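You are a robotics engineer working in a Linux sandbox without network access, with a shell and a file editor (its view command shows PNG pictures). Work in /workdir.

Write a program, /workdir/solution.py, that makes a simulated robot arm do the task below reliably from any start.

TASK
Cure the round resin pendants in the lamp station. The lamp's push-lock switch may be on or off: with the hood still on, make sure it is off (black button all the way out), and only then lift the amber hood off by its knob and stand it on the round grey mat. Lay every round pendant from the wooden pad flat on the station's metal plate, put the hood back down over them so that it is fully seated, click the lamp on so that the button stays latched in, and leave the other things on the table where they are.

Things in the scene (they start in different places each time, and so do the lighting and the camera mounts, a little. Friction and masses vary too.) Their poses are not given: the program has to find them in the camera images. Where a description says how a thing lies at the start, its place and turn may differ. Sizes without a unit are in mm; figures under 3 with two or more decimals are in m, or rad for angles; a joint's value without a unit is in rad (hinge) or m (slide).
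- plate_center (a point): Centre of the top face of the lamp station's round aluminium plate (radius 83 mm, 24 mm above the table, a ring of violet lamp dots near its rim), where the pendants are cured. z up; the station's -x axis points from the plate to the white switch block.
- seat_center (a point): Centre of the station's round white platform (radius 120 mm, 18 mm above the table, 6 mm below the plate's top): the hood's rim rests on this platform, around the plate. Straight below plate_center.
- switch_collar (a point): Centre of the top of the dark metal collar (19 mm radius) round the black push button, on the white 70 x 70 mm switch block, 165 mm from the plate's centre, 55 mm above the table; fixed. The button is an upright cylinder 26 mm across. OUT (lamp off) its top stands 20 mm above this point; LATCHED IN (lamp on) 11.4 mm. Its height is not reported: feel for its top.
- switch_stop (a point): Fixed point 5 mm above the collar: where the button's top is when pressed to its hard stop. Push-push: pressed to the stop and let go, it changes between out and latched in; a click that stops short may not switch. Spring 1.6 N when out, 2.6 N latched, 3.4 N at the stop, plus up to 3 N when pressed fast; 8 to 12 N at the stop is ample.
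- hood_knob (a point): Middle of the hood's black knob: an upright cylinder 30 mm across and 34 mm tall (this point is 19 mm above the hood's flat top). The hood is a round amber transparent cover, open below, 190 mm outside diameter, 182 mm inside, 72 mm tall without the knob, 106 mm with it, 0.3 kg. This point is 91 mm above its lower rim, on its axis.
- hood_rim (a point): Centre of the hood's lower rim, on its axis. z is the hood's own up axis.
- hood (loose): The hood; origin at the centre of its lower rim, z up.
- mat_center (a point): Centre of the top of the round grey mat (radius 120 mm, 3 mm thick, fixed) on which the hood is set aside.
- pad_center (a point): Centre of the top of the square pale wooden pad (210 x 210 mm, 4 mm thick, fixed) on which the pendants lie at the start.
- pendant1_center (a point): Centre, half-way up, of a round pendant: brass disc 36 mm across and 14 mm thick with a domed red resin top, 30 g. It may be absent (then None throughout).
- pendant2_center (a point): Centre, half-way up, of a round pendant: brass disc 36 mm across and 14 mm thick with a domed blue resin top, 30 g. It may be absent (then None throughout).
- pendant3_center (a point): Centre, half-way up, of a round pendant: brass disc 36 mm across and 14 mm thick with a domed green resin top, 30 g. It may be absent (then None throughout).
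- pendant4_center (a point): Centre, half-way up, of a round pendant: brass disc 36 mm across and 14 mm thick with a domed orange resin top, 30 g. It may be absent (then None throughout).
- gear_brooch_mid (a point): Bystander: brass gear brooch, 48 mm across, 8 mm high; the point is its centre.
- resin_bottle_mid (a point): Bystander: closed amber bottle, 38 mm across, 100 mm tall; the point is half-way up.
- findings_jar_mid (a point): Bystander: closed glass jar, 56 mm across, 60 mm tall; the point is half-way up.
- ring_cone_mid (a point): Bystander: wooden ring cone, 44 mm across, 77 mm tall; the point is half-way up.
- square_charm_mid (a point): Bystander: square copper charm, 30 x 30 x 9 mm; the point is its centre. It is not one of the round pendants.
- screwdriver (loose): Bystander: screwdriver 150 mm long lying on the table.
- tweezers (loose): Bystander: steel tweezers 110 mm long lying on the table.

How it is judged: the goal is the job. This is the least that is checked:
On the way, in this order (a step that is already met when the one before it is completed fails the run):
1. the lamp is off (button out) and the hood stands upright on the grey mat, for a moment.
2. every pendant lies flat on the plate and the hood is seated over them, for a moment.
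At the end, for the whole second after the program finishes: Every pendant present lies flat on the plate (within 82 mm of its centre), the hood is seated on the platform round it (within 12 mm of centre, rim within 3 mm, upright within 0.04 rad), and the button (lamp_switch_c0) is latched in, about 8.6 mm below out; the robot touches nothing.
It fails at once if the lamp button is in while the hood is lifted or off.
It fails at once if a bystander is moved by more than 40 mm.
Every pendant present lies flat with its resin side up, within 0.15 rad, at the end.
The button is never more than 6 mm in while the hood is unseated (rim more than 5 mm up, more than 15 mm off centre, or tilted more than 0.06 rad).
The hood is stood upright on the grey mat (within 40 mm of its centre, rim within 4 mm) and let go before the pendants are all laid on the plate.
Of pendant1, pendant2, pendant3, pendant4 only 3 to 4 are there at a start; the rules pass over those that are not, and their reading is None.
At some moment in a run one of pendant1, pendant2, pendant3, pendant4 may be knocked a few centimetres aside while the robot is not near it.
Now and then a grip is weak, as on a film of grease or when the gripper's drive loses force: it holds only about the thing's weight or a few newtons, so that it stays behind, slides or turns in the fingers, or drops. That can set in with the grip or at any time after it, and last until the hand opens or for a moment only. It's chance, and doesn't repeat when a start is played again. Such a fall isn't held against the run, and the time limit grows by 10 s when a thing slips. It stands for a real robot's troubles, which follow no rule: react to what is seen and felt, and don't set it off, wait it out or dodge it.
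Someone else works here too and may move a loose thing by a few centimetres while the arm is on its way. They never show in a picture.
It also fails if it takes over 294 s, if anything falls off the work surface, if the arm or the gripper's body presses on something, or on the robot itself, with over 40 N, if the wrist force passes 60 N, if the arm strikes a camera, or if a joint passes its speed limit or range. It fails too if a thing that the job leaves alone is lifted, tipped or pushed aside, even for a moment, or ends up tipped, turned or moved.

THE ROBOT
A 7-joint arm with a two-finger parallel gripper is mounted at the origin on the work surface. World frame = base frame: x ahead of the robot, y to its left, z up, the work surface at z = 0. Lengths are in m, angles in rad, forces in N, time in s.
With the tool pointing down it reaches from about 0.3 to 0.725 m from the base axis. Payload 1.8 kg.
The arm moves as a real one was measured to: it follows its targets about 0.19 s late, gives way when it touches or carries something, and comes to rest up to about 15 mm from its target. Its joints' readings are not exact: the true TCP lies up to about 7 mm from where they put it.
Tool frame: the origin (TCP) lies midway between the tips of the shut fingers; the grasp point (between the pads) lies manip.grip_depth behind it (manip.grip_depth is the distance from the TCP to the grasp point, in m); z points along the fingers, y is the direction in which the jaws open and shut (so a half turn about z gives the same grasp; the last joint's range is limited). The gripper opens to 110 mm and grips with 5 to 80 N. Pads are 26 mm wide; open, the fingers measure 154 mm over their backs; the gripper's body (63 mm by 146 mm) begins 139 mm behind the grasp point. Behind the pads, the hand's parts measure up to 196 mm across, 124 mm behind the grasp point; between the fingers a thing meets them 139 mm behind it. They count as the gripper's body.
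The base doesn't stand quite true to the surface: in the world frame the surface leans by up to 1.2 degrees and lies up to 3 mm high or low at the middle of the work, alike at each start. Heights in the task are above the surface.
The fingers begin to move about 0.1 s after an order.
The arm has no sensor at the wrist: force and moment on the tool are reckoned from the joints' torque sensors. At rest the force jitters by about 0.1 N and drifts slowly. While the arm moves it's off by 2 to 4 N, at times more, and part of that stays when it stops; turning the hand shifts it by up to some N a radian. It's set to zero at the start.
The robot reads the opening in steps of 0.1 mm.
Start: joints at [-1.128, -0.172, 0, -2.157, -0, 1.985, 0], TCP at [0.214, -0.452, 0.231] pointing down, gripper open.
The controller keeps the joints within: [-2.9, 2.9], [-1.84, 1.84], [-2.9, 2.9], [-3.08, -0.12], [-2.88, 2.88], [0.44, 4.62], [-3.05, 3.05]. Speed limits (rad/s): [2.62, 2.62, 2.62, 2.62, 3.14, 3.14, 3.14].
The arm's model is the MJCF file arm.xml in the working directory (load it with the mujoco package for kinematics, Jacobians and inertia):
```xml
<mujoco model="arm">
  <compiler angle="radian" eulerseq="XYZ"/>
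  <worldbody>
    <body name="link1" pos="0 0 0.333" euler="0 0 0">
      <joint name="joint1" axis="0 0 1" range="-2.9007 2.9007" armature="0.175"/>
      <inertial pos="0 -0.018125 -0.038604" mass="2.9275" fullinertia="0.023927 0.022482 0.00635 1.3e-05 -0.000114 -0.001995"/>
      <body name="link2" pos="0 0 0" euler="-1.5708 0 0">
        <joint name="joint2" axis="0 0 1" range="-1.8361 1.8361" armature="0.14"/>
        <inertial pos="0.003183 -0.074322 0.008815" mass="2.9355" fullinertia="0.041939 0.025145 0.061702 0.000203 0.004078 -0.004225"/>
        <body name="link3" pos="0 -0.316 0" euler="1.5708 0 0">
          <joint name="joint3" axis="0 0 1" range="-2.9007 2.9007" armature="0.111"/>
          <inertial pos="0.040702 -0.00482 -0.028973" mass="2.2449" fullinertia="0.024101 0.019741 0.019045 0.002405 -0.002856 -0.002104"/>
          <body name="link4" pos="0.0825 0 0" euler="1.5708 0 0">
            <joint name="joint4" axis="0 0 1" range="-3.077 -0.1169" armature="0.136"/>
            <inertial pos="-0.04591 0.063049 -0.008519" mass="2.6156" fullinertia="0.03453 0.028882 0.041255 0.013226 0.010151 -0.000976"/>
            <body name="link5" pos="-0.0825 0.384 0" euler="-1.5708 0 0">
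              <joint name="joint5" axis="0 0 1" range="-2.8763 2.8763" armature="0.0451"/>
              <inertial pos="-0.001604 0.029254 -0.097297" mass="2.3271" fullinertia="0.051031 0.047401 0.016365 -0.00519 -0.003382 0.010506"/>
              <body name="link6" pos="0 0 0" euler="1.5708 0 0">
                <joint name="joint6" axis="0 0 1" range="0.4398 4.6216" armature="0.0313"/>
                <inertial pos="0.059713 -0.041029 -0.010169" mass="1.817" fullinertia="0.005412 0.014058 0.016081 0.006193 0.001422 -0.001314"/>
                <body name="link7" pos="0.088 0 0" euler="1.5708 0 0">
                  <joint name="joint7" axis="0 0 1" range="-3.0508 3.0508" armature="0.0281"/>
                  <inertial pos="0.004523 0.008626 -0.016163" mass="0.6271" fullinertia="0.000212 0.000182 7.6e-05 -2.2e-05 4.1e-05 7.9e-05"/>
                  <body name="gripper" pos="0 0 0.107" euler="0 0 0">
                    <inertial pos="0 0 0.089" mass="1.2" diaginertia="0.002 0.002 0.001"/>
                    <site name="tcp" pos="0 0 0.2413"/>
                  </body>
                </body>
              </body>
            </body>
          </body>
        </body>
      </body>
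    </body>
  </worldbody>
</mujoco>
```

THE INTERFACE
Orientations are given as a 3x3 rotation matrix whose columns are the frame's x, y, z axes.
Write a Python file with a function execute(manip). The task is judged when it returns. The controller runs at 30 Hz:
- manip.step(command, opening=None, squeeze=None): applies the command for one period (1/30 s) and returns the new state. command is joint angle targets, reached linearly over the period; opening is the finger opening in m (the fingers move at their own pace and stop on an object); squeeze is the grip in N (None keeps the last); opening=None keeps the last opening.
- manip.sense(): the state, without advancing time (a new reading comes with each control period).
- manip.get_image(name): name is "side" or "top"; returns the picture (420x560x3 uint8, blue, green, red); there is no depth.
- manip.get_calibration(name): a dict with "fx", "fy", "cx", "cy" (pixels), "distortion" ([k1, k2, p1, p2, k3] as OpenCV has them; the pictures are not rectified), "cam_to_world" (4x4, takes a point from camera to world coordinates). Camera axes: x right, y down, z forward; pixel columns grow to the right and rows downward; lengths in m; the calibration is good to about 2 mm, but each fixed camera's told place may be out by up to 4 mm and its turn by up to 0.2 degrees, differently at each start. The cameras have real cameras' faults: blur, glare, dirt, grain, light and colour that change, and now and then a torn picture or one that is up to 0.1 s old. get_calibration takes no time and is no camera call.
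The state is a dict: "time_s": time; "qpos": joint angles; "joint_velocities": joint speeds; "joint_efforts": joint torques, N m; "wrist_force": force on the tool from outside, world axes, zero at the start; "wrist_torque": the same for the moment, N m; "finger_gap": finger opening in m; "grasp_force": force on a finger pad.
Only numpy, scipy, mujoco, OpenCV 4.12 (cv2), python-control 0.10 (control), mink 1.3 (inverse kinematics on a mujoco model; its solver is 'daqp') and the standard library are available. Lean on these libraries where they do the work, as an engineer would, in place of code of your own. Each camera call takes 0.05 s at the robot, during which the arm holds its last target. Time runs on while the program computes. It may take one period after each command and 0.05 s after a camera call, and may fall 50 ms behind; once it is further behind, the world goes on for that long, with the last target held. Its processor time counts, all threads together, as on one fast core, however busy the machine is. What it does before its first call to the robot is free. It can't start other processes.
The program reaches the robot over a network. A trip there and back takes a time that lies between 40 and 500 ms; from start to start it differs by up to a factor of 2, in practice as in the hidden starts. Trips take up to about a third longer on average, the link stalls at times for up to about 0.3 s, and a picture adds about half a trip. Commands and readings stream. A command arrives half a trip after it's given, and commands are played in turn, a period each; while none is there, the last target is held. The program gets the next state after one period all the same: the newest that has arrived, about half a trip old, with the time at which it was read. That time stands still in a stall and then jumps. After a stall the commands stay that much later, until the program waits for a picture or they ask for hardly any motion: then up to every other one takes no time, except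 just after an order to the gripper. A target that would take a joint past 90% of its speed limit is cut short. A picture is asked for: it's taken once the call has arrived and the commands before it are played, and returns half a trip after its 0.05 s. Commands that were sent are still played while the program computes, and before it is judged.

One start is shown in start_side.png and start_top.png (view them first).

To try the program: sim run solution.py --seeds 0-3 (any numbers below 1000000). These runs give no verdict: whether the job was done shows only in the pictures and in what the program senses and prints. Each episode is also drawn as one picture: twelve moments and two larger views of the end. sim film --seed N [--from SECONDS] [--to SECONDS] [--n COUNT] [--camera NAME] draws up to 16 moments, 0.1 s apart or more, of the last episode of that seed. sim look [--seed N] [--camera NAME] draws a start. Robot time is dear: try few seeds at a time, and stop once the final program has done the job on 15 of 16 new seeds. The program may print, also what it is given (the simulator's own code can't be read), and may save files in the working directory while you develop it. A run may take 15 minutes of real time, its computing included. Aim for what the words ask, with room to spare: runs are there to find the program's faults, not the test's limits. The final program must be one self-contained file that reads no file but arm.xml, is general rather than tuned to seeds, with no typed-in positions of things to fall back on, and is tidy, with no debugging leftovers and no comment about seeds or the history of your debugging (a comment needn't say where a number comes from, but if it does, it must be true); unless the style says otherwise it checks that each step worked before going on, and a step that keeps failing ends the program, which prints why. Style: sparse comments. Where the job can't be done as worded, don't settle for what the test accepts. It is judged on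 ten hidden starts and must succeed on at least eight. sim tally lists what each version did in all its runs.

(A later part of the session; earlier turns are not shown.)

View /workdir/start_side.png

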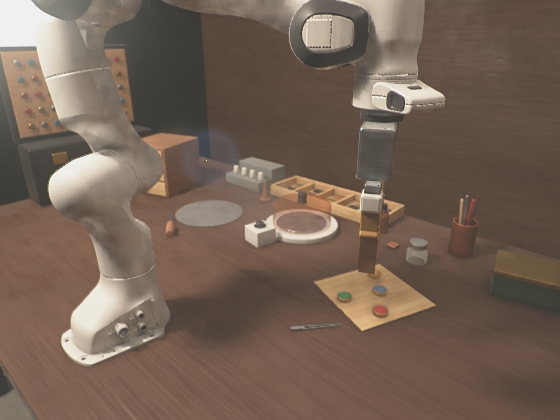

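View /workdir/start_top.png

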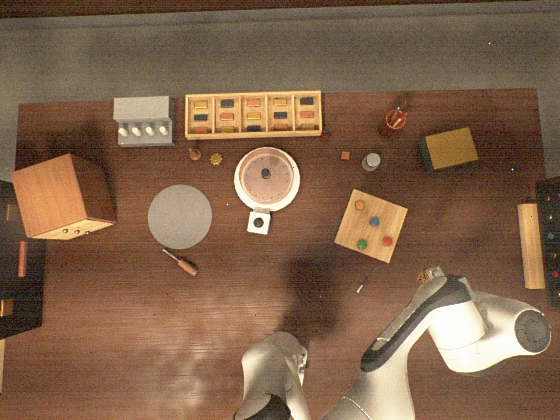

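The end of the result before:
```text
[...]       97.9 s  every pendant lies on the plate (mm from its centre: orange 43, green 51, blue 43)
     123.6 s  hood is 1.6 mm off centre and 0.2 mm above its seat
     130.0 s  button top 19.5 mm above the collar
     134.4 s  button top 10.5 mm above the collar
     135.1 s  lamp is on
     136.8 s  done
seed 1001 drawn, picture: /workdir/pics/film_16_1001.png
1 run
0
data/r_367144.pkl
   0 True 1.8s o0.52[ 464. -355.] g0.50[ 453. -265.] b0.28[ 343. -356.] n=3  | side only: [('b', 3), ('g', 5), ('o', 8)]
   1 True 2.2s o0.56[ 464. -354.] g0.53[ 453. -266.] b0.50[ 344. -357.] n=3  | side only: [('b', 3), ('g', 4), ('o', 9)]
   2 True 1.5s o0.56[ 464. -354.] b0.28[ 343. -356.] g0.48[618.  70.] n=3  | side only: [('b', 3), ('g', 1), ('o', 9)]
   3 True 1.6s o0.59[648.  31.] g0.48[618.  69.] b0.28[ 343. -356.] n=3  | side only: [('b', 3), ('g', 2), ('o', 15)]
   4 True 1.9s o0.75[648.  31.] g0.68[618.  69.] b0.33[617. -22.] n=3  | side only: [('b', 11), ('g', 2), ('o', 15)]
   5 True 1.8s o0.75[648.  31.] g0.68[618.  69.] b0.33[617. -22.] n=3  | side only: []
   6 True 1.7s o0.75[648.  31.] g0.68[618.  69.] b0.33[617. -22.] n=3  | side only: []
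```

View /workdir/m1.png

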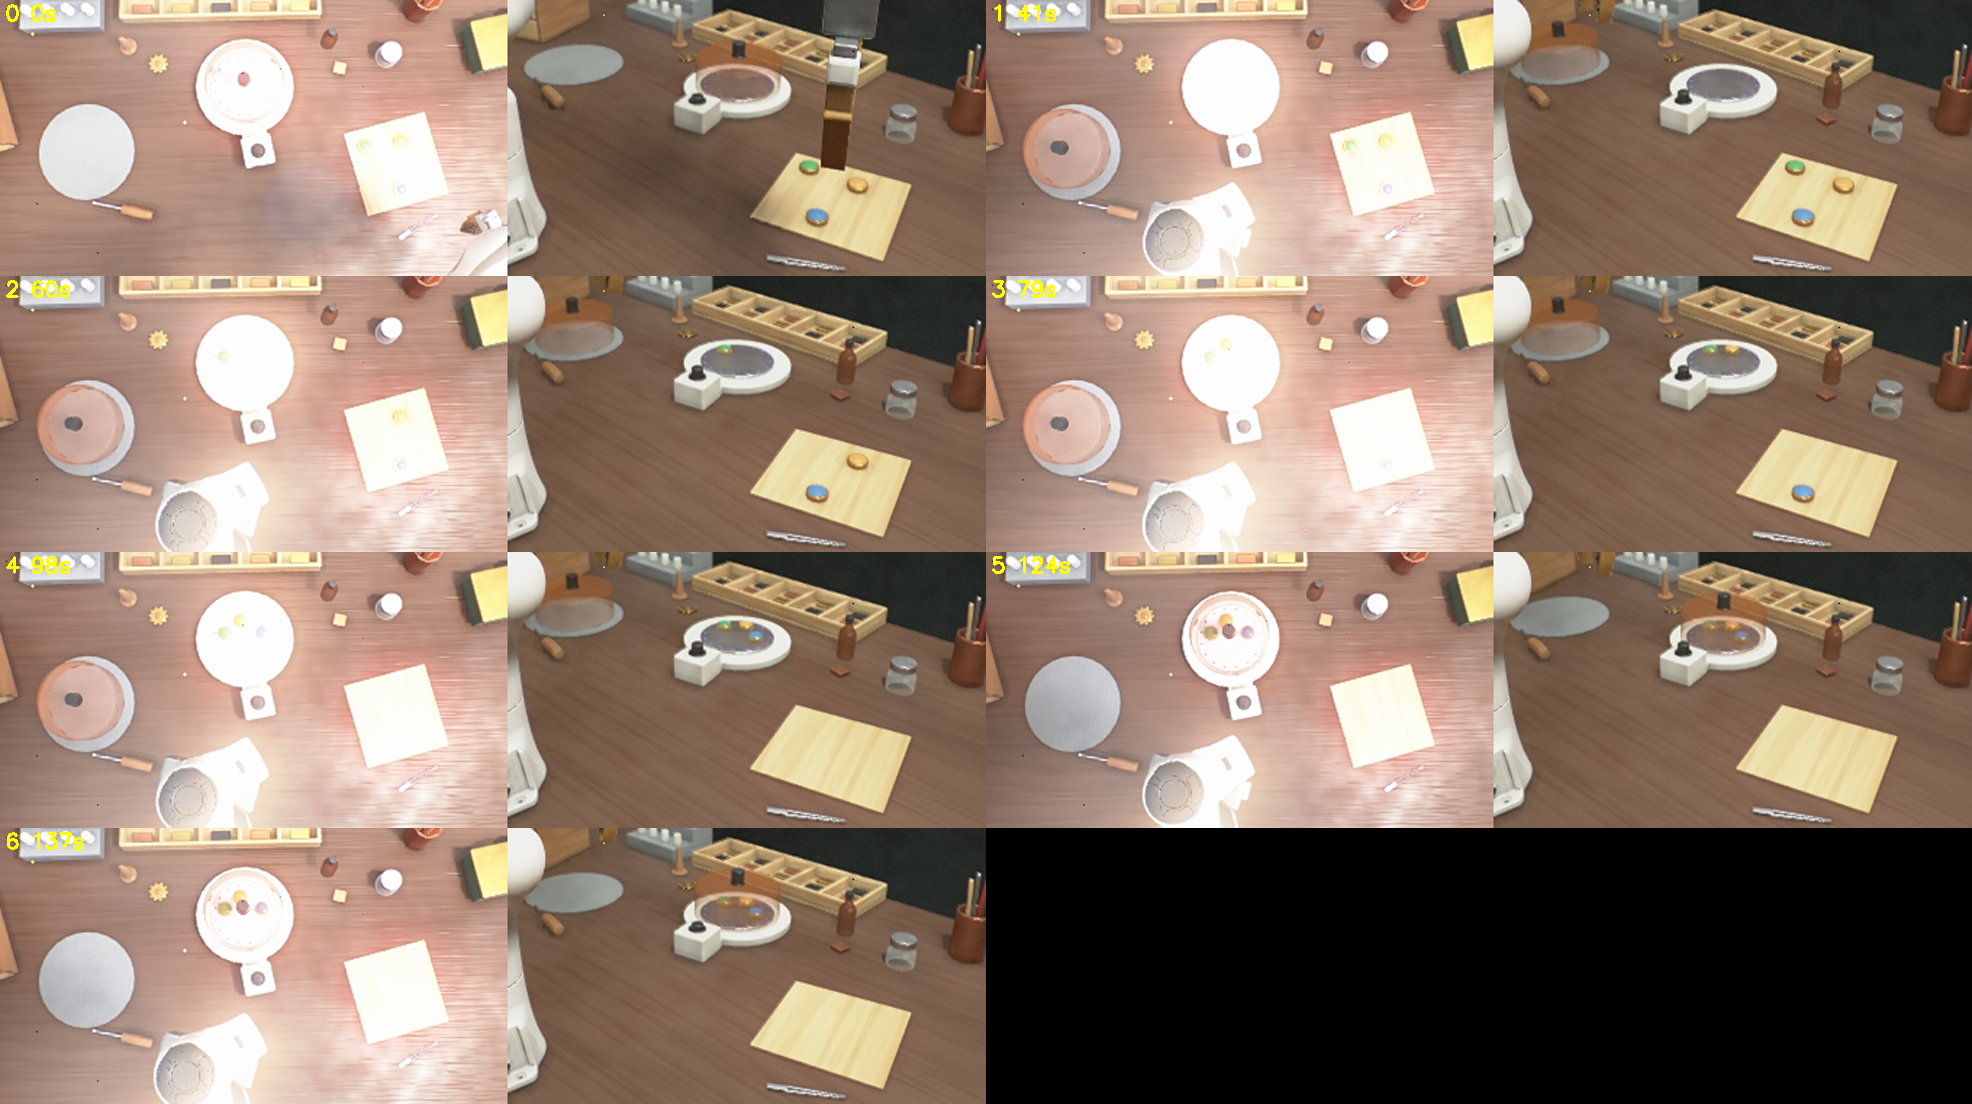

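```bash
cd /workdir; sed -n '1,/^class Job/p' solution.py
```

```bash
cd /workdir; sed -n '/^class Job/,$p' solution.py; python3 - <<'E'
import re,collections
s=open('solution.py').read();c=collections.Counter(re.findall(r'[A-Za-z_]\w*',s))
print([n for n in set(re.findall(r'def (\w+)',s)+re.findall(r'\b[A-Z][A-Z_]{2,}\b',s)) if c[n]<2])
E
```

```text
"""Cure the resin pendants: lamp off, hood to the mat, pendants to the plate, hood back, lamp on."""
from collections import deque
from dataclasses import dataclass

import cv2
import mink
import mujoco
import numpy as np
from scipy import ndimage, optimize

cv2.setNumThreads(1)

# Dimensions in m; heights are above the table.
MAT_R, MAT_Z = 0.120, 0.003
PAD_SIDE, PAD_Z = 0.210, 0.004
SEAT_R, SEAT_Z = 0.120, 0.018
PLATE_R, PLATE_Z = 0.083, 0.024
SWITCH_DIST, BLOCK_SIDE = 0.165, 0.070
COLLAR_R, COLLAR_Z = 0.019, 0.055
BUTTON_D, BUTTON_OUT, BUTTON_IN, BUTTON_STOP = 0.026, 0.020, 0.0114, 0.005
HOOD_R, HOOD_H, HOOD_WEIGHT = 0.095, 0.072, 2.9
KNOB_D, KNOB_H = 0.030, 0.034
PENDANT_D, PENDANT_H = 0.036, 0.014
FINGER_WIDTH = 0.026
SLOT_R, ON_PLATE_R = 0.042, 0.060  # pendants are laid at the first radius and accepted within the second
MIN_PENDANTS, MAX_PENDANTS = 3, 4


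class Failure(Exception):
    pass


def unit(angle):
    return np.array([np.cos(angle), np.sin(angle)])


def bearing(v):
    return np.arctan2(v[1], v[0])


def dist(a, b):
    return np.linalg.norm(np.subtract(a, b), axis=-1)


def nearest_on_segment(p, a, b):
    u = np.clip((p - a) @ (b - a) / max((b - a) @ (b - a), 1e-9), 0, 1)
    return a + np.multiply.outer(u, b - a)


# ---------------------------------------------------------------- vision

CELL = 0.002
GRID = np.stack(np.meshgrid(np.arange(0.16, 0.82, CELL), np.arange(-0.66, 0.66, CELL), indexing="ij"), -1)


def blur(plan, sigma):
    return cv2.GaussianBlur(plan, (0, 0), sigma / CELL)


def sample(plan, xy):
    cells = np.moveaxis((np.asarray(xy) - GRID[0, 0]) / CELL, -1, 0)
    return ndimage.map_coordinates(plan, cells.reshape(2, -1), order=1, mode="nearest").reshape(cells.shape[1:])


def peaks(score, count, spacing, where=True):
    """The highest local maxima of a map over GRID, as (xy, value), finer than a cell."""
    left = np.where((score == cv2.dilate(score, np.ones((3, 3)))) & where, score, -np.inf)[1:-1, 1:-1]
    cells = np.argwhere(left > 0) + 1
    found = []
    for i, j in cells[np.argsort(-score[tuple(cells.T)])]:
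        if any(dist(GRID[i, j], xy) < spacing for xy, _ in found):
            continue
        lines = score[i - 1:i + 2, j], score[i, j - 1:j + 2]
        shift = [0.5 * (a - c) / min(a - 2 * b + c, -1e-9) for a, b, c in lines]
        found.append((GRID[i, j] + CELL * np.array(shift), float(score[i, j])))
        if len(found) == count:
            break
    return found


def kernel_grid(reach):
    n = int(reach / CELL) + 4
    return np.mgrid[-n:n + 1, -n:n + 1].astype(np.float32) * CELL


def ring_mean(plan, inner, outer):
    r = np.hypot(*kernel_grid(outer))
    weight = np.clip(np.minimum(outer - r, r - inner if inner else np.inf) / CELL + 0.5, 0, 1)
    return cv2.filter2D(plan, -1, weight / weight.sum())


class Plan:
    """A picture redrawn over GRID as if all in it lay at height z, with its edge directions."""

    def __init__(self, picture, calibration, z):
        c = calibration
        camera = np.array([[c["fx"], 0, c["cx"]], [0, c["fy"], c["cy"]], [0, 0, 1]])
        cell_to_world = np.array([[0, CELL, GRID[0, 0, 0]], [CELL, 0, GRID[0, 0, 1]], [0, 0, z], [0, 0, 1]])
        cell_to_ray = np.linalg.inv(c["cam_to_world"])[:3] @ cell_to_world
        maps = cv2.initUndistortRectifyMap(camera, np.asarray(c["distortion"]), np.linalg.inv(cell_to_ray),
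                                           np.eye(3), GRID.shape[1::-1], cv2.CV_32FC1)
        self.colour = cv2.remap(picture, *maps, cv2.INTER_CUBIC, borderMode=cv2.BORDER_REPLICATE)
        self.grey = self.colour.mean(2)
        smooth = blur(self.colour, 0.002)
        gx, gy = cv2.Sobel(smooth, -1, 0, 1, scale=1 / 8), cv2.Sobel(smooth, -1, 1, 0, scale=1 / 8)
        power = (gx * gx + gy * gy).sum(2)
        floor = 3 * np.median(power) + 3
        self.cos2 = (gx * gx - gy * gy).sum(2) / (power + floor)
        self.sin2 = (2 * gx * gy).sum(2) / (power + floor)

    def outline(self, distance, normal):
        """How well the edges follow an outline placed at each cell: 1 at best, 0 by chance."""
        weight = np.exp(-0.5 * (distance / 0.0015) ** 2)
        weight /= weight.sum()
        return (cv2.filter2D(self.cos2, -1, weight * np.cos(2 * normal))
                + cv2.filter2D(self.sin2, -1, weight * np.sin(2 * normal)))

    def circles(self, radius):
        x, y = kernel_grid(radius)
        return self.outline(np.hypot(x, y) - radius, np.arctan2(y, x))

    def pendant_shapes(self):
        return (self.circles(PENDANT_D / 2) + self.circles(0.4 * PENDANT_D)) / 2

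    def squares(self, side, turn):
        x, y = kernel_grid(side * 0.71)
        u, v = np.abs(x * np.cos(turn) + y * np.sin(turn)), np.abs(y * np.cos(turn) - x * np.sin(turn))
        return self.outline(np.maximum(u, v) - side / 2, turn + np.where(u > v, 0, np.pi / 2))

    def dark_spots(self, radius):
        inside, around = ring_mean(self.grey, 0, radius), ring_mean(self.grey, radius + 0.004, radius + 0.012)
        return (around - inside) / (around + 10)

    def fit_disc(self, centre, radius):
        """Refine the centre of a bright disc on its steepest edge points."""
        rays = unit(np.linspace(0, 2 * np.pi, 120, endpoint=False)).T
        radii = radius + np.linspace(-0.008, 0.008, 65)
        profile = sample(blur(self.grey, 0.002), centre + rays[:, None] * radii[:, None])
        slope = ndimage.gaussian_filter1d(profile, 4, axis=1, order=1)
        points = centre + rays * radii[slope.argmin(1), None]
        fit = optimize.least_squares(lambda p: dist(points, p[:2]) - p[2], [*centre, radius],
                                     loss="cauchy", f_scale=0.001)
        return fit.x[:2]


@dataclass
class Layout:
    seat: np.ndarray
    switch: np.ndarray
    mat: np.ndarray
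    pad: np.ndarray
    pad_turn: float

    def off_pad(self, xy):
        axes = np.array([unit(self.pad_turn), unit(self.pad_turn + np.pi / 2)])
        return np.abs((xy - self.pad) @ axes.T).max(-1) - PAD_SIDE / 2

    def on_block(self, xy):
        turn = bearing(self.seat - self.switch)
        axes = np.array([unit(turn), unit(turn + np.pi / 2)])
        return np.abs((xy - self.switch) @ axes.T).max(-1) < BLOCK_SIDE / 2

    def ground(self, xy):
        r = dist(xy, self.seat)
        return np.select([r < PLATE_R, r < SEAT_R, self.off_pad(xy) < 0, dist(xy, self.mat) < MAT_R],
                         [PLATE_Z, SEAT_Z, PAD_Z, MAT_Z], 0.0)


def find_layout(plan_at):
    table, platform, collar = plan_at(PAD_Z), plan_at(SEAT_Z), plan_at(COLLAR_Z + 0.004)
    discs = peaks(platform.circles(SEAT_R), 2, 1.8 * SEAT_R)
    if len(discs) < 2 or discs[1][1] < 0.3:
        return None

    # The station is the disc with the dark switch beside it.
    dark = collar.dark_spots(COLLAR_R - 0.002)
    switch_score = dark * np.maximum(collar.circles(COLLAR_R), 0)
    options = [(value, i, xy) for i, (disc, _) in enumerate(discs)
               for xy, value in peaks(switch_score, 1, 0, np.abs(dist(GRID, disc) - SWITCH_DIST) < 0.012)]
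    value, station, switch = max(options, key=lambda o: o[0], default=(0, 0, None))
    if value < 0.08:
        return None
    switch = next((xy for xy, _ in peaks(dark, 1, 0, dist(GRID, switch) < 0.01)), switch)
    seat = platform.fit_disc(discs[station][0], SEAT_R)
    mat = table.fit_disc(discs[1 - station][0], MAT_R)

    free = (dist(GRID, seat) > 0.2) & (dist(GRID, mat) > 0.2)
    options = [(value, turn, xy) for turn in np.radians(np.arange(0, 90, 3))
               for xy, value in peaks(table.squares(PAD_SIDE, turn), 1, 0, free)]
    value, turn, pad = max(options, key=lambda o: o[0], default=(0, 0, None))
    return Layout(seat, switch, mat, pad, turn) if value > 0.3 else None


def find_clutter(table, layout):
    """Cells taken by things other than the station, the mat and the pad."""
    colour = blur(table.colour, 0.002)
    ground = cv2.medianBlur(np.clip(colour, 0, 255).astype(np.uint8), 45).astype(np.float32)
    odd = dist(colour, ground) / (dist(ground, 0) + 30) > 0.17
    odd &= (layout.off_pad(GRID) > 0.008) & (np.abs(dist(GRID, layout.mat) - MAT_R) > 0.006)
    odd &= (dist(GRID, layout.seat) > SEAT_R + 0.015) & (dist(GRID, layout.switch) > BLOCK_SIDE)
    return ndimage.binary_opening(odd, np.ones((3, 3)))


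def tint(colour):
    log = np.log(np.maximum(colour, 0) + 20)
    return log - log.mean(-1, keepdims=True)


def colour_name(shade):
    blue, green, red = shade
    hue = np.degrees(np.arctan2(0.866 * (green - blue), 1.5 * red))
    centres = {"red": 0, "orange": 45, "green": 120, "blue": -150}
    return min(centres, key=lambda name: abs((hue - centres[name] + 180) % 360 - 180))


@dataclass(eq=False)
class Disc:
    xy: np.ndarray
    score: float
    colour: str


def coloured_discs(plan, where, brass_handicap=0.0):
    """Pendant-sized round things whose colour stands out from the ground all round; of overlapping ones, the best."""
    roundness = plan.pendant_shapes()
    tints = tint(ring_mean(plan.colour, 0, 0.005))
    blobs = ring_mean(tint(plan.colour), 0, 0.015)
    around = unit(np.linspace(0, 2 * np.pi, 16, endpoint=False)).T
    found = []
    for xy, value in peaks(roundness, 80, 0.01, where & (roundness > 0.2)):
        top, ground = (np.stack([sample(tints[..., k], xy + r * around) for k in range(3)], -1)
                       for r in (0.008, 0.029))
        top = np.median(top, 0)
        score = value * np.tanh(np.percentile(dist(top, ground), 15) / 0.08)
        if score > 0.15:
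            shifts = np.moveaxis(kernel_grid(0), 0, -1).reshape(-1, 2) * 0.75
            toward = (top - np.median(ground, 0)).astype(np.float32)
            middle = xy + shifts[np.argmax(sample(blobs @ toward, xy + shifts))]
            found.append(Disc((xy + middle) / 2, score, colour_name(top)))
    best = []
    for disc in sorted(found, key=lambda d: brass_handicap * (d.colour == "orange") - d.score):
        if all(dist(disc.xy, other.xy) > 0.75 * PENDANT_D for other in best):
            best.append(disc)
    return best


def find_hood(plan_at, expected, base):
    """The hood's axis near where it is expected: a round knob in the middle of an amber disc. None if not seen."""
    body = blur(plan_at(base + 0.7 * HOOD_H).colour, 0.003)
    amber = tint(body) @ np.float32([-1, 0, 1])
    gx, gy = cv2.Sobel(amber, -1, 0, 1, scale=1 / 8), cv2.Sobel(amber, -1, 1, 0, scale=1 / 8)
    size = np.hypot(gx, gy) + 0.01
    x, y = kernel_grid(HOOD_R + 0.004)
    ring = np.exp(-0.5 * ((np.hypot(x, y) - HOOD_R) / 0.003) ** 2)
    ring /= -ring.sum() * HOOD_R
    outline = cv2.filter2D(gx / size, -1, ring * x) + cv2.filter2D(gy / size, -1, ring * y)
    knob = sum(plan_at(base + HOOD_H + z).circles(KNOB_D / 2) for z in (0, KNOB_H)) / 2
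    score = np.maximum(knob, 0) * np.maximum(cv2.dilate(outline, np.ones((5, 5))) + 0.05, 0)
    found = peaks(score, 1, 0, dist(GRID, expected) < 0.1)
    return found[0][0] if found and found[0][1] > 0.08 else None

# Disc scores. A faint disc may stand in for a missing pendant; only a clear one adds to their number.
FAINT, CLEAR = 0.22, 0.28


class Scene:
    """Where things are, in the top camera's coordinates."""

    def __init__(self, calibrations, layout, top):
        self.calibrations, self.layout = calibrations, layout
        self.clutter = find_clutter(self.plan("top", top, PAD_Z), layout)
        discs = coloured_discs(self.plan("top", top, PAD_Z + PENDANT_H), True)
        self.decoys = [d for d in discs if not self.on_pad(d) and dist(d.xy, layout.seat) > SEAT_R]
        self.hood = layout.seat
        self.pendants, self.count, self.has_orange = [], MIN_PENDANTS, False

    def plan(self, camera, picture, z):
        return Plan(picture, self.calibrations[camera], z)

    def eye(self, camera):
        return np.asarray(self.calibrations[camera]["cam_to_world"])[:3, 3]

    def along_sight(self, camera, xy, z, new_z):
        """Where the line of sight through xy at height z passes new_z."""
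        eye = self.eye(camera)
        return eye[:2] + (xy - eye[:2]) * (eye[2] - new_z) / (eye[2] - z)

    def on_pad(self, disc):
        """Near the pad's edge a disc has to be a clear one, as the corners look a little round."""
        return self.layout.off_pad(disc.xy) < (0 if disc.score > 0.35 else -0.02)

    def is_decoy(self, disc):
        """True for round things that lay off the pad at the start."""
        return any(dist(disc.xy, d.xy) < 0.015 and (disc.score < d.score + 0.2 or d.score > 0.3) for d in self.decoys)

    def under_hood(self, xy):
        return dist(xy, self.hood) < HOOD_R + 0.01

    def update_hood(self, top):
        layout = self.layout
        for expected in (self.hood, layout.seat, layout.mat, (layout.seat + layout.mat) / 2):
            base = SEAT_Z if dist(expected, layout.seat) < SEAT_R else MAT_Z
            found = find_hood(lambda z: self.plan("top", top, z), expected, base)
            if found is not None:
                self.hood = found
                return True
        return False

    def side_discs(self, side):
        """Discs on the pad and the plate in the side view, lined up with the top view by the pad and the switch."""
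        layout = self.layout
        pad = self.plan("side", side, PAD_Z).squares(PAD_SIDE, layout.pad_turn)
        switch = self.plan("side", side, COLLAR_Z + 0.003).dark_spots(COLLAR_R)
        posts = (layout.switch, COLLAR_Z, COLLAR_Z + BUTTON_OUT), (self.hood, HOOD_H, SEAT_Z + HOOD_H + KNOB_H)
        found = []
        for z, marks, mark in ((PAD_Z, pad, layout.pad), (PLATE_Z, switch, layout.switch)):
            for seen, _ in peaks(marks, 1, 0, dist(GRID, mark) < 0.05):
                cells = GRID - seen + mark
                where = layout.ground(cells) == z
                for xy, low, high in posts:
                    ends = (self.along_sight("side", xy, h, z + PENDANT_H) for h in (low, high))
                    where &= dist(cells, nearest_on_segment(cells, *ends)) > 0.02
                for disc in coloured_discs(self.plan("side", side, z + PENDANT_H), where, brass_handicap=0.25):
                    # The brass wall draws a disc towards the camera, most of all one of its own colour.
                    ray = unit(bearing(disc.xy - self.eye("side")[:2]))
                    disc.xy = disc.xy - seen + mark + ray * (0.022 if disc.colour == "orange" else 0.007)
                    found.append(disc)
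        return sorted((d for d in found if d.score > CLEAR and layout.ground(d.xy) in (PAD_Z, PLATE_Z)),
                      key=lambda d: (d.colour == "orange", -d.score))

    def in_line(self, xy, disc, depth):
        """True where xy lies within depth of a side-view disc along the line of sight, and close across it."""
        ray = unit(bearing(disc.xy - self.eye("side")[:2]))
        return (np.abs((xy - disc.xy) @ ray) < depth) & (np.abs((xy - disc.xy) @ [-ray[1], ray[0]]) < 0.016)

    def discs(self, top, side):
        """Discs from above, helped out by the side view where glare washes them out."""
< truncated lines 338-350 >
...our
            elif other.score > 0.4 and not self.under_hood(other.xy):
                shapes = self.plan("top", top, layout.ground(other.xy) + PENDANT_H).pendant_shapes()
                faint = [xy for xy, value in peaks(shapes, 1, 0, self.in_line(GRID, other, 0.02)) if value > 0.2]
                last = [p.xy for p in self.pendants if self.in_line(p.xy, other, 0.02)]
                score = CLEAR if layout.ground(other.xy) == PAD_Z else FAINT
                discs.append(Disc([*faint, *last, other.xy][0], score, other.colour))
        return discs

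    def update_pendants(self, top, side):
        """Those under the hood are kept as they were. Off the pad and the station, only missing ones are sought."""
        last = [p.xy for p in self.pendants] or [self.layout.pad]
        covered = [p for p in self.pendants if self.under_hood(p.xy)]
        discs = sorted(self.discs(top, side), key=lambda d: 1.5 * min(dist(d.xy, last).min(), 0.15) - d.score)
        placed = [d for d in discs if self.on_pad(d) or dist(d.xy, self.layout.seat) < SEAT_R]
        clear, faint = [d for d in placed if d.score >= CLEAR], [d for d in placed if d.score < CLEAR]
        others = [d for d in discs if d not in placed and d.score >= CLEAR]
        if covered:
            self.pendants = covered + clear + [d for d in others if d.score > 0.45 and dist(d.xy, last).min() < 0.1]
            return
        self.count = max(self.count, min(len(clear), MAX_PENDANTS))
        self.pendants = (clear + others + faint)[:self.count]
        untouched = all(dist(p.xy, self.layout.seat) > SEAT_R for p in self.pendants)
        self.has_orange |= any(p.colour == "orange" and (untouched or self.on_pad(p)) for p in self.pendants)

    def astray(self):
        """The pendants that do not lie well inside the plate, each on its own."""
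        return [p for p in self.pendants if dist(p.xy, self.layout.seat) > ON_PLATE_R
                or any(dist(p.xy, other.xy) < PENDANT_D - 0.005 for other in self.pendants if other is not p)]

    def turned_over(self):
        """A brass underside looks orange, so it shows as one orange pendant too many."""
        return sum(p.colour == "orange" for p in self.pendants) > self.has_orange

    def tall_things(self):
        return self.layout.on_block(GRID) | (dist(GRID, self.hood) < HOOD_R)

    def other_pendants(self, pendant, also=()):
        taken = np.zeros(GRID.shape[:2], bool)
        for xy in [*(p.xy for p in self.pendants if p is not pendant), *also]:
            taken |= dist(GRID, xy) < PENDANT_D / 2
        return taken


# ---------------------------------------------------------------- motion

DT = 1 / 30
# Model of the servo: springs and dampers at the joints and at the flange, and dry friction in the joints.
JOINT_SPRING = np.diag([40.0, 30, 50, 25, 35, 25, 10])
FLANGE_SPRING = np.diag([270.0] * 3 + [12] * 3)
JOINT_DAMPER = np.diag([8.5, 8, 9, 6.5, 5, 2.5, 1])
FLANGE_DAMPER = np.diag([22.0] * 3 + [2] * 3)
FRICTION = np.array([0.45, 0.7, 0.4, 0.6, 0.7, 0.65, 0.28])
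FINGER_GIVE = 0.004  # the gap reads up to this much less than the width of what is gripped
UPRIGHT_REACH, WRIST_TO_TCP = 0.73, 0.348
MAX_FORCE = 25.0


class Slip(Exception):
    """The grip gave way, with the tool at this pose."""

    def __init__(self, pose):
        super().__init__()
        self.pose = pose


class Arm:
    """Moves the downward-pointing tool to poses (x, y, z, yaw), making up for the servo's lag and friction."""

    def __init__(self, manip):
        self.manip = manip
        self.model = mujoco.MjModel.from_xml_path("arm.xml")
        self.measured = mujoco.MjData(self.model)
        self.ik = mink.Configuration(self.model)
        self.tool_task = mink.FrameTask("tcp", "site", position_cost=1.0, orientation_cost=0.3)
        self.elbow_task = mink.PostureTask(self.model, cost=[0, 0, 0.1, 0, 0, 0, 0])
        self.elbow_task.set_target(np.zeros(7))
        self.limits = [mink.ConfigurationLimit(self.model, min_distance_from_limits=0.08)]
        self.forces = deque(maxlen=30)
        self.time = 0.0
        self.read(manip.sense())
        self.ik.update(self.state["qpos"])
        self.target = self.pose.copy()
        self.solve(self.target)
        self.planned = deque([self.ik.q] * 40, maxlen=40)
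        self.lag = 6
        self.sliding = np.zeros(7)
        self.trim = np.zeros(7)
        self.load = 0.0
        self.opening, self.squeeze, self.held_gap = None, None, 0.0

    def read(self, state):
        self.fresh = state["time_s"] > self.time
        self.state, self.time = state, state["time_s"]
        self.gap, self.pad_force = state["finger_gap"], state["grasp_force"]
        self.forces.append(np.array(state["wrist_force"]))
        self.measured.qpos[:] = state["qpos"]
        mujoco.mj_kinematics(self.model, self.measured)
        self.pose = np.array([*self.measured.site_xpos[0], bearing(self.measured.site_xmat[0, ::3])])
        base = state["qpos"][0] - state["qpos"][6]
        self.pose[3] = base + (self.pose[3] - base + np.pi) % (2 * np.pi) - np.pi

    def solve(self, pose):
        # Beyond the upright reach the tool leans outward, so that the elbow never straightens.
        beyond = 0.015 * np.logaddexp(0, (np.hypot(*pose[:2]) - UPRIGHT_REACH) / 0.015)
        lean = mink.SO3.exp(np.array([*unit(bearing(pose) - np.pi / 2), 0]) * beyond / WRIST_TO_TCP)
        rotation = lean @ mink.SO3.from_rpy_radians(np.pi, 0, pose[3])
        self.tool_task.set_target(mink.SE3.from_rotation_and_translation(rotation, pose[:3].copy()))
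        for _ in range(2):
            step = mink.solve_ik(self.ik, [self.tool_task, self.elbow_task], 1.0, "daqp", 1e-8, limits=self.limits)
            self.ik.integrate_inplace(step, 1.0)

    def tick(self, pose=None, correct="xyz"):
        """One period. correct says where tracking errors are worked off: "xyz", "xy" or None."""
        if pose is not None:
            self.target = np.array(pose, float)
        self.solve(self.target)
        self.planned.append(self.ik.q)
        path = np.array(self.planned)
        speed = (path[-1] - path[-2]) / DT
        acceleration = (path[-1] - path[-2] - path[-3] + path[-4]) / (2 * DT * DT)

        data, flange, tool, inertial = self.ik.data, np.zeros((6, 7)), np.zeros((6, 7)), np.zeros(7)
        mujoco.mj_forward(self.model, data)
        mujoco.mj_jacBody(self.model, data, flange[:3], flange[3:], self.model.body("gripper").id)
        mujoco.mj_jacSite(self.model, data, tool[:3], tool[3:], self.model.site("tcp").id)
        mujoco.mj_mulM(self.model, data, inertial, acceleration)
        spring = JOINT_SPRING + flange.T @ FLANGE_SPRING @ flange
        damper = JOINT_DAMPER + flange.T @ FLANGE_DAMPER @ flange

        # Errors only count at low speed, where it matters little just how late the reading is.
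        pace = max(np.abs(np.diff(path[-self.lag - 4:], axis=0)).max() / DT,
                   np.abs(self.state["joint_velocities"]).max())
        error = np.zeros(7)
        if correct and self.fresh and pace < 0.15:
            error = path[-1 - self.lag] - self.state["qpos"]
            if correct == "xy":
                upward = np.linalg.solve(np.vstack([tool, np.eye(7)[2]]), np.eye(7)[2])
                error -= upward * (tool[2] @ error)
            error /= max(1, np.abs(error).max() / 0.02)

        # Each joint is helped over its friction: the way it should move or, at rest, towards its target.
        behind = np.sign(error) * np.clip((np.abs(error) - 0.001) / 0.004, 0, 1)
        change = np.where(np.abs(speed) > 0.002, np.clip(speed / 0.02, -1, 1) * 8 * DT, behind * 0.7 / self.lag)
        self.sliding = np.clip(self.sliding + change, -1, 1)
        self.trim = np.clip(self.trim + spring @ error * 0.45 / (self.lag + 6), -1.5, 1.5)

        torque = damper @ speed + inertial + FRICTION * self.sliding + self.trim + tool[2] * self.load
        command = path[-1] + np.linalg.solve(spring, torque)
        self.read(self.manip.step(command, self.opening, self.squeeze))

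    def hold(self, seconds, correct="xyz"):
        for _ in range(round(seconds / DT)):
            self.tick(correct=correct)

    def force(self, last=3):
        return np.mean(list(self.forces)[-last:], 0)

    def move(self, *poses, speed=0.35, carrying=False):
        """Pass through the poses with rounded corners. Raises Slip when what is carried is lost."""
        corners = np.array([self.target, *poses], float)
        legs = np.diff(corners, axis=0)
        turns = np.maximum(np.abs(legs[:, 3]), np.abs(legs[:, 3] - np.diff(bearing(corners.T))))
        times = np.r_[0, np.cumsum(np.maximum(np.maximum(dist(legs[:, :3], 0) / speed, turns / 1.4), DT))]
        clock = np.arange(-0.3, times[-1] + 0.3, DT)
        path = np.stack([np.interp(clock, times, column) for column in corners.T], 1)
        for width in (11, 7):
            path = ndimage.uniform_filter1d(path, width, axis=0, mode="nearest")
        before = self.force()
        for pose in [*path[1:-1], corners[-1]]:
            step = pose - self.target
            self.tick(pose)
            if dist(self.force(), before) > MAX_FORCE:
                self.tick(self.pose, correct=None)
                raise Failure("the arm ran into something")
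            if carrying and self.lost():
                slip = Slip(self.pose)
                for share in np.linspace(1, 0, 8):
                    self.tick(self.target + step * share)
                raise slip

    def at_height(self, z):
        return [*self.target[:2], z, self.target[3]]

    def settle(self, tolerance=0.0015):
        self.hold(self.lag * DT)
        self.wait(lambda: dist(self.pose[:3], self.target[:3]) < tolerance, 2.0, "xyz")

    def wait(self, done, timeout, correct=None):
        """Hold until done() has been true for three fresh readings running."""
        count = 0
        for _ in range(round(timeout / DT) + self.lag):
            self.tick(correct=correct)
            count = count + self.fresh if done() else 0
            if count == 3:
                return True
        return False

    def descend(self, lowest, speed, met):
        """Go straight down until met(). Returns the height there, or None if nothing was met."""
        pose, overrun, rate = self.target.copy(), 0, 0.0
        while overrun < self.lag + 15:
            rate = min(rate + speed / 6, speed)
            pose[2] = max(pose[2] - rate * DT, lowest)
            overrun += pose[2] == lowest
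            self.tick(pose, correct="xy")
            if met():
                return self.pose[2]
        return None

    def feel(self, lowest, speed=0.03):
        """Lower the empty fingers until a tip touches something."""
        before = self.force(10)[2]
        return self.descend(lowest, speed, lambda: self.pad_force > 0.3 or self.force()[2] - before > 5)

    def press(self, lowest, force, speed=0.025):
        """Go down until the tool is stopped and pushes with this force."""
        before, heights = self.force(10)[2], deque(maxlen=4)

        def met():
            heights.append(self.pose[2])
            push = self.force()[2] - before
            return push > force + 4 or (push > force and np.ptp(heights) < 0.0006)

        return self.descend(lowest, speed, met)

    def open(self, width):
        self.opening = width
        self.wait(lambda: abs(self.gap - width) < 0.002, 1.5)

    def close_on(self, width, squeeze):
        """Close gently and give way sideways to what is held. True if it is as wide as expected."""
        self.squeeze = squeeze
        for self.opening in np.arange(self.gap, width - 0.008, -0.08 * DT):
            self.tick(correct=None)
        self.opening = 0.0
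        gaps = deque(maxlen=3)

        def stopped():
            gaps.append(self.gap)
            return np.ptp(gaps) < 0.0003 and (self.pad_force > 0.8 * squeeze or self.gap < 0.002)

        self.wait(stopped, 1.2)
        self.target[:2] = self.pose[:2]
        self.held_gap = self.gap
        return -FINGER_GIVE - 0.002 < self.gap - width < 0.002

    def lost(self):
        return self.gap < self.held_gap - 0.008

    def set_down(self, lowest, force):
        """Lower what is held until it stands, and ease off. Returns the tool's height there."""
        if self.lost():
            raise Slip(self.pose)
        z = self.press(lowest, force)
        self.load = 0.0
        if z is None or self.lost():
            raise Slip(self.pose)
        self.move(self.at_height(self.pose[2]))
        return z

    def picture(self, camera, count=3):
        """The median of several pictures; how long they take tells how late the readings come."""
        pictures, times = [], []
        for _ in range(count):
            pictures.append(self.manip.get_image(camera))
            times.append(self.manip.sense()["time_s"])
        trip = (np.diff(times).min() - 0.05) / 1.5
        self.lag = int(np.clip(round(trip / DT) + 2, 4, 18))
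        return np.median(pictures, 0).astype(np.float32)

# ---------------------------------------------------------------- planning

def room(taken):
    """Distance from each cell to the nearest taken one, negative inside."""
    outside, inside = (cv2.distanceTransform(m.astype(np.uint8), cv2.DIST_L2, 5) for m in (~taken, taken))
    return (outside - inside) * CELL


def wrist_yaw(xy, yaw):
    """Of the two yaws that give the same grasp, the one that keeps the last joint near its middle."""
    return bearing(xy) + (yaw - bearing(xy) + np.pi / 2) % np.pi - np.pi / 2


def quarter_turn(xy, yaw):
    return wrist_yaw(xy, yaw + np.pi / 2)


def finger_room(space, xy, yaws, opening):
    """For each yaw, how much room the fingertips have round a pendant at xy."""
    across, along = np.meshgrid(np.linspace(-0.5, 0.5, 5) * FINGER_WIDTH,
                                np.outer([-1, 1], np.linspace(PENDANT_D / 2 + 0.003, opening / 2 + 0.008, 4)))
    points = (unit(yaws).T[:, None] * across.reshape(-1, 1) + unit(yaws + np.pi / 2).T[:, None] * along.reshape(-1, 1))
    return sample(space, xy + points).min(1)


def detour(start, goal, space, wanted):
    """The point to pass on the way, so as to keep the wanted room without going far round."""
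    aside = unit(bearing(goal - start) + np.pi / 2)
    vias = [start + (goal - start) * u + aside * d for d in np.linspace(-0.12, 0.12, 25) for u in (0.25, 0.5, 0.75)]

    def cost(via):
        route = np.vstack([np.linspace(start, via, 30), np.linspace(via, goal, 30)])
        steps = dist(route[1:], route[:-1])
        return steps @ (1 + 300 * np.maximum(wanted - sample(space, route[1:]), 0))

    return min((via for via in vias if 0.32 < dist(via, 0) < 0.7), key=cost, default=(start + goal) / 2)


# ---------------------------------------------------------------- the job

TRAVEL_Z, VIEW_Z = 0.155, 0.26
HOOD_CARRY_Z = 0.115
PENDANT_CARRY_Z = 0.055
HOOD_OPENING, RELEASE_OPENING = 0.08, 0.048
TRIES = 5


class Job:
```

```text
class Job:
    """Places are kept as the top camera sees them; pose() turns them into the arm's own coordinates."""

    def __init__(self, manip):
        self.arm = Arm(manip)
        self.calibrations = {camera: manip.get_calibration(camera) for camera in ("top", "side")}
        self.offset = np.zeros(3)
        self.scene = self.layout = None
        self.switch_yaw = self.hood_yaw = self.seat_aim = self.seated_z = None
        self.had_fall = False

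    def say(self, text):
        print(f"{self.arm.time:6.1f} s  {text}")

    def pose(self, xy, z, yaw):
        return np.array([*(np.array([*xy, z]) + self.offset), yaw])

    def tool_xy(self):
        return self.arm.pose[:2] - self.offset[:2]

    def rise(self):
        return self.arm.at_height(max(self.arm.target[2], TRAVEL_Z + self.offset[2]))

    def go_above(self, xy, z, yaw, opening):
        self.arm.opening = opening
        self.arm.move(self.rise(), self.pose(xy, max(z, TRAVEL_Z), yaw), self.pose(xy, z, yaw))
        self.arm.settle(0.002)

    # ------------------------------------------------------------ looking

    def survey(self):
        for _ in range(TRIES):
            top = self.arm.picture("top", 5)
            self.layout = find_layout(lambda z: Plan(top, self.calibrations["top"], z))
            if self.layout is not None:
                self.scene = Scene(self.calibrations, self.layout, top)
                self.read(top)
                return self.say(f"pendants seen: {', '.join(p.colour for p in self.scene.pendants)}")
        raise Failure("the station, the mat and the pad are not all to be seen")

    def read(self, top, hood=True):
        if hood and not self.scene.update_hood(top):
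            self.say("the hood is not to be seen; going by where it was left and by touch")
        self.scene.update_pendants(top, self.arm.picture("side"))

    def look(self, wide=False):
        """Draw the arm back and find things again. wide swings it further from the pad, which may hide the hood."""
        away = -np.sign(self.layout.pad[1]) * (0.7 if wide else 0.2)
        self.arm.move(self.rise(), self.pose(0.3 * unit(away), VIEW_Z, away - 0.5))
        self.arm.hold(0.2)
        self.read(self.arm.picture("top"), hood=not wide)

    # ------------------------------------------------------------ the switch

    def locate_switch(self):
        """Pinch the button both ways and touch its collar; this also ties the camera's coordinates to the arm's."""
        arm, switch = self.arm, self.layout.switch
        self.switch_yaw = yaw = bearing(self.layout.seat - switch)
        for _ in range(TRIES):
            self.go_above(switch, COLLAR_Z + 0.02, yaw, 0.06)
            block = arm.feel(COLLAR_Z - 0.025)
            if block is None:
                continue
            pinched = []
            for turn in (yaw, quarter_turn(switch, yaw)):
                arm.move([*arm.target[:2], block + 0.007, turn])
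                arm.settle()
                pinched.append(arm.close_on(BUTTON_D, 15))
                centre = arm.pose[:2].copy()
                arm.open(0.06 if turn == yaw else BUTTON_D + 0.005)
            self.offset[:2] = centre - switch
            if not all(pinched):
                continue
            arm.settle()
            collar = arm.feel(block - 0.005, 0.015)
            if collar is not None and collar < block + 0.005:
                self.offset[2], self.switch_yaw = collar - COLLAR_Z, turn
                return self.say(f"switch felt {np.round(self.offset * 1000, 1)} mm from where it was seen")
        raise Failure("the fingers do not find the switch")

    def button_height(self):
        """Feel for the button's top, without going deep enough to click it."""
        arm, collar = self.arm, COLLAR_Z + self.offset[2]
        arm.move(arm.at_height(collar + BUTTON_OUT + 0.007), speed=0.08)
        arm.open(0.0)
        arm.settle(0.002)
        top = arm.feel(collar + BUTTON_IN - 0.003, 0.015)
        return np.inf if top is None else top - collar

    def set_lamp(self, on):
        arm, collar = self.arm, COLLAR_Z + self.offset[2]
        for _ in range(TRIES):
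            height = self.button_height()
            self.say(f"button top {height * 1000:.1f} mm above the collar")
            if abs(height - (BUTTON_IN if on else BUTTON_OUT)) < 0.003:
                arm.move(arm.at_height(collar + BUTTON_OUT + 0.015))
                return self.say(f"lamp is {'on' if on else 'off'}")
            if abs(height - (BUTTON_OUT if on else BUTTON_IN)) < 0.003:
                arm.press(collar - 0.02, 9.0)
                arm.hold(0.2, correct=None)
        raise Failure(f"the lamp will not switch {'on' if on else 'off'}")

    # ------------------------------------------------------------ the hood

    def feel_hood(self, yaw):
        """Come down astride the knob until the fingers rest on the hood's top; returns that height."""
        self.go_above(self.scene.hood, SEAT_Z + HOOD_H + KNOB_H + 0.02, yaw, HOOD_OPENING)
        return self.arm.feel(HOOD_H - 0.025)

    def take_hood(self, centred):
        """Grip the knob; centred first pinches it crosswise, which puts it in the middle of the pads."""
        arm, yaw = self.arm, self.hood_yaw
        top = self.feel_hood(quarter_turn(self.scene.hood, yaw) if centred else yaw)
        if top is None:
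            return False
        if self.seated_z is None:
            nominal = SEAT_Z + HOOD_H + self.offset[2]
            self.seated_z = top if abs(top - nominal) < 0.006 else nominal
        arm.move(arm.at_height(top + 0.004))
        if centred:
            arm.settle(0.002)
            if not arm.close_on(KNOB_D, 15):
                return False
            arm.open(HOOD_OPENING)
            arm.move([*arm.target[:3], yaw])
        arm.settle(0.002)
        return arm.close_on(KNOB_D, 35)

    def carry_hood(self, goal, base):
        """Stand the held hood at goal and let go. Returns the height at which its top is felt there."""
        arm, yaw = self.arm, self.hood_yaw
        start = self.tool_xy()
        via = detour(start, goal, dist(GRID, self.layout.switch), HOOD_R + 0.035)
        arm.load = HOOD_WEIGHT
        arm.move(arm.at_height(arm.target[2] + 0.015), speed=0.08, carrying=True)
        if arm.pad_force < 0.5 * arm.squeeze:
            arm.set_down(HOOD_H - 0.025, HOOD_WEIGHT + 2)
            raise Slip(arm.pose)
        arm.move(*(self.pose(xy, HOOD_CARRY_Z + HOOD_H, yaw) for xy in (start, via, goal)),
                 self.pose(goal, base + HOOD_H + KNOB_H + 0.008, yaw), speed=0.2, carrying=True)
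        arm.settle(0.0012)
        arm.set_down(HOOD_H - 0.025, HOOD_WEIGHT + 2)
        arm.open(HOOD_OPENING)
        self.scene.hood = goal
        arm.move(arm.at_height(arm.pose[2] + 0.005))
        return arm.feel(HOOD_H - 0.025)

    def move_hood(self, goal, base, centred):
        """One try at moving the hood, followed by a look. Returns the felt height of its top, or None."""
        top = None
        try:
            if self.take_hood(centred):
                top = self.carry_hood(goal, base)
            else:
                self.say("missed the knob")
        except Slip as slip:
            self.say("the grip on the hood gave way")
            self.scene.hood, self.had_fall = slip.pose[:2] - self.offset[:2], True
        self.arm.load = 0.0
        self.arm.open(HOOD_OPENING)
        self.look()
        return top

    def hood_to_mat(self):
        mat = self.layout.mat
        spots = GRID[dist(GRID, mat) < 0.018]
        free = np.minimum(sample(room(self.scene.clutter), spots), MAT_R + 0.005)
        goal = spots[np.argmax(free - 0.3 * dist(spots, mat))]
        for _ in range(TRIES):
            top = self.move_hood(goal, MAT_Z, centred=False)
            aside = dist(self.scene.hood, mat)
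            if top is not None and abs(top - self.offset[2] - MAT_Z - HOOD_H) < 0.018 and aside < 0.03:
                return self.say(f"hood stands on the mat, {aside * 1000:.0f} mm from its centre")
        raise Failure("the hood could not be stood on the mat")

    def seat_hood(self):
        """One try. True if the knob is over the plate's centre and the hood's top as low as at the start."""
        seat = self.layout.seat
        top = self.move_hood(self.seat_aim, SEAT_Z, centred=True)
        aside = dist(self.scene.hood, seat)
        if top is not None and 0.008 < aside < 0.025:
            # A hood caught on the plate leans, so its knob overstates the miss.
            self.seat_aim = self.seat_aim + 0.6 * (seat - self.scene.hood)
        if aside > 0.012:
            return False
        if top is None:
            top = self.feel_hood(self.hood_yaw)
        high = np.inf if top is None else top - self.seated_z
        self.say(f"hood is {aside * 1000:.1f} mm off centre and {high * 1000:.1f} mm above its seat")
        return abs(high) < 0.0018

    # ------------------------------------------------------------ the pendants

    def plan_pick(self, pendant):
        """Returns (room for the fingers, yaw, opening)."""
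        scene, ground, xy = self.scene, self.layout.ground, pendant.xy
        taken = scene.clutter | scene.other_pendants(pendant) | (ground(GRID) > ground(xy) + 0.005)
        space = np.minimum(room(taken), room(scene.tall_things()) - 0.012)
        yaws = bearing(xy) + np.linspace(-np.pi / 2, np.pi / 2, 36, endpoint=False)
        hand_ends = xy + 0.1 * unit(np.array([yaws + np.pi / 2, yaws - np.pi / 2])).transpose(1, 2, 0)
        hand = np.minimum(sample(room(scene.clutter), hand_ends).min(0), 0.04)
        for opening in (0.062, 0.054, 0.046):
            fingers = finger_room(space, xy, yaws, opening)
            best = np.argmax(np.minimum(fingers, 0.025) + 0.1 * hand - 0.002 * np.abs(yaws - bearing(xy)))
            if fingers[best] > 0.006:
                break
        return fingers[best], yaws[best], opening

    def plan_place(self, pendant, blocked):
        """Returns (xy, yaw) of a free place: one of four slots if it can be, the far ones first."""
        seat, toward = self.layout.seat, bearing(self.layout.pad - self.layout.seat)
        space = room(self.scene.other_pendants(pendant, also=blocked))
        slots = seat + SLOT_R * unit(toward + np.radians([135, -135, 45, -45])).T
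        spare = [seat + r * unit(a) for r in (0, 0.025, 0.048) for a in np.linspace(0, 2 * np.pi, 24, endpoint=False)]
        yaws = bearing(seat) + np.linspace(-np.pi / 2, np.pi / 2, 24, endpoint=False)
        options = []
        for i, xy in enumerate([*slots, *spare]):
            fingers = finger_room(space, xy, yaws, RELEASE_OPENING)
            best = np.argmax(np.minimum(fingers, 0.016) - 0.002 * np.abs(yaws - self.arm.target[3]))
            free = min(fingers[best], sample(space, xy) - PENDANT_D / 2, 0.008)
            options.append((free - 0.0005 * min(i, 4), xy, yaws[best]))
        return max(options, key=lambda o: o[0])[1:]

    def pick_pendant(self, pendant):
        arm, xy = self.arm, pendant.xy
        _, yaw, opening = self.plan_pick(pendant)
        ground = float(self.layout.ground(xy))
        self.go_above(xy, ground + PENDANT_H + 0.032, yaw, opening)
        floor = arm.feel(ground - 0.025)
        if floor is None:
            return False
        arm.move(arm.at_height(floor + 0.0015))
        return arm.close_on(PENDANT_D, 15)

    def lay_pendant(self, pendant):
        """Carry the held pendant low, so that a fall is short. If it lands high on something, try another place."""
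        arm, blocked, heights = self.arm, [], []
        while True:
            start, yaw = self.tool_xy(), arm.target[3]
            goal, goal_yaw = self.plan_place(pendant, blocked)
            via = detour(start, goal, room(self.scene.clutter | self.scene.tall_things()), 0.05)
            z = PENDANT_CARRY_Z + np.clip(arm.pose[2] - self.offset[2] - self.layout.ground(start), 0, 0.012)
            arm.move(arm.at_height(z + self.offset[2]), speed=0.12, carrying=True)
            arm.move(self.pose(via, z, (yaw + goal_yaw) / 2), self.pose(goal, PENDANT_CARRY_Z, goal_yaw),
                     speed=0.2, carrying=True)
            arm.settle(0.002)
            high = arm.set_down(PLATE_Z - 0.02, 3.0) - PLATE_Z - self.offset[2]
            # The same height at two places means that the pendant hangs low in the fingers.
            if high < 0.009 or len(blocked) == 2 or any(abs(high - h) < 0.002 for h in heights):
                return goal
            self.say(f"the {pendant.colour} pendant stopped {high * 1000:.0f} mm above the plate; trying elsewhere")
            blocked.append(goal)
            heights.append(high)

    def move_pendant(self, pendant):
        arm = self.arm
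        try:
            if self.pick_pendant(pendant):
                pendant.xy = self.lay_pendant(pendant)
            else:
                self.say(f"missed the {pendant.colour} pendant")
        except Slip as slip:
            self.say(f"the {pendant.colour} pendant slipped from the fingers")
            pendant.xy, self.had_fall = slip.pose[:2] - self.offset[:2], True
        if arm.gap > PENDANT_D / 2:
            arm.open(RELEASE_OPENING)
        arm.move(arm.at_height(arm.target[2] + 0.025), speed=0.1)

    def pendants_to_plate(self):
        scene, seat, moves, doubts = self.scene, self.layout.seat, 0, 0
        while True:
            if scene.astray():
                moves += 1
                if moves > scene.count + TRIES:
                    raise Failure("the pendants could not all be laid on the plate")
                # Hemmed-in pendants last, else the nearest first, so that none is carried over another.
                self.move_pendant(min(scene.astray(), key=lambda p: (self.plan_pick(p)[0] < 0.004, dist(p.xy, seat))))
                self.look()
                continue
            if len(scene.pendants) < scene.count:
                doubt = f"only {len(scene.pendants)} of {scene.count} pendants are to be seen"
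            elif self.had_fall and scene.turned_over():
                doubt = "since a fall, a pendant seems to lie with its brass side up"
            else:
                radii = ", ".join(f"{p.colour} {dist(p.xy, seat) * 1000:.0f}" for p in scene.pendants)
                return self.say(f"every pendant lies on the plate (mm from its centre: {radii})")
            doubts += 1
            if doubts > TRIES:
                raise Failure(doubt)
            self.look(wide=doubts % 2 == 1)

    # ------------------------------------------------------------ all of it

    def run(self):
        self.survey()
        self.seat_aim = self.layout.seat
        self.hood_yaw = (bearing(self.layout.seat) + bearing(self.layout.mat)) / 2
        self.locate_switch()
        self.set_lamp(on=False)
        for _ in range(TRIES):
            if dist(self.scene.hood, self.layout.seat) < HOOD_R + SEAT_R:
                self.hood_to_mat()
            self.pendants_to_plate()
            if self.seat_hood() and not self.scene.astray():
                break
        else:
            raise Failure("the hood could not be seated over the pendants")
        self.go_above(self.layout.switch, COLLAR_Z + BUTTON_OUT + 0.015, self.switch_yaw, 0.0)
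        self.set_lamp(on=True)
        self.look()
        if self.scene.astray() or dist(self.scene.hood, self.layout.seat) > 0.012:
            raise Failure("the hood or a pendant has moved since the hood was seated")
        self.say("done")


def execute(manip):
    job = Job(manip)
    try:
        job.run()
    except Failure as why:
        job.say(f"stopped: {why}")
['execute', 'BUTTON_STOP', 'BORDER_REPLICATE', 'INTER_CUBIC']
```

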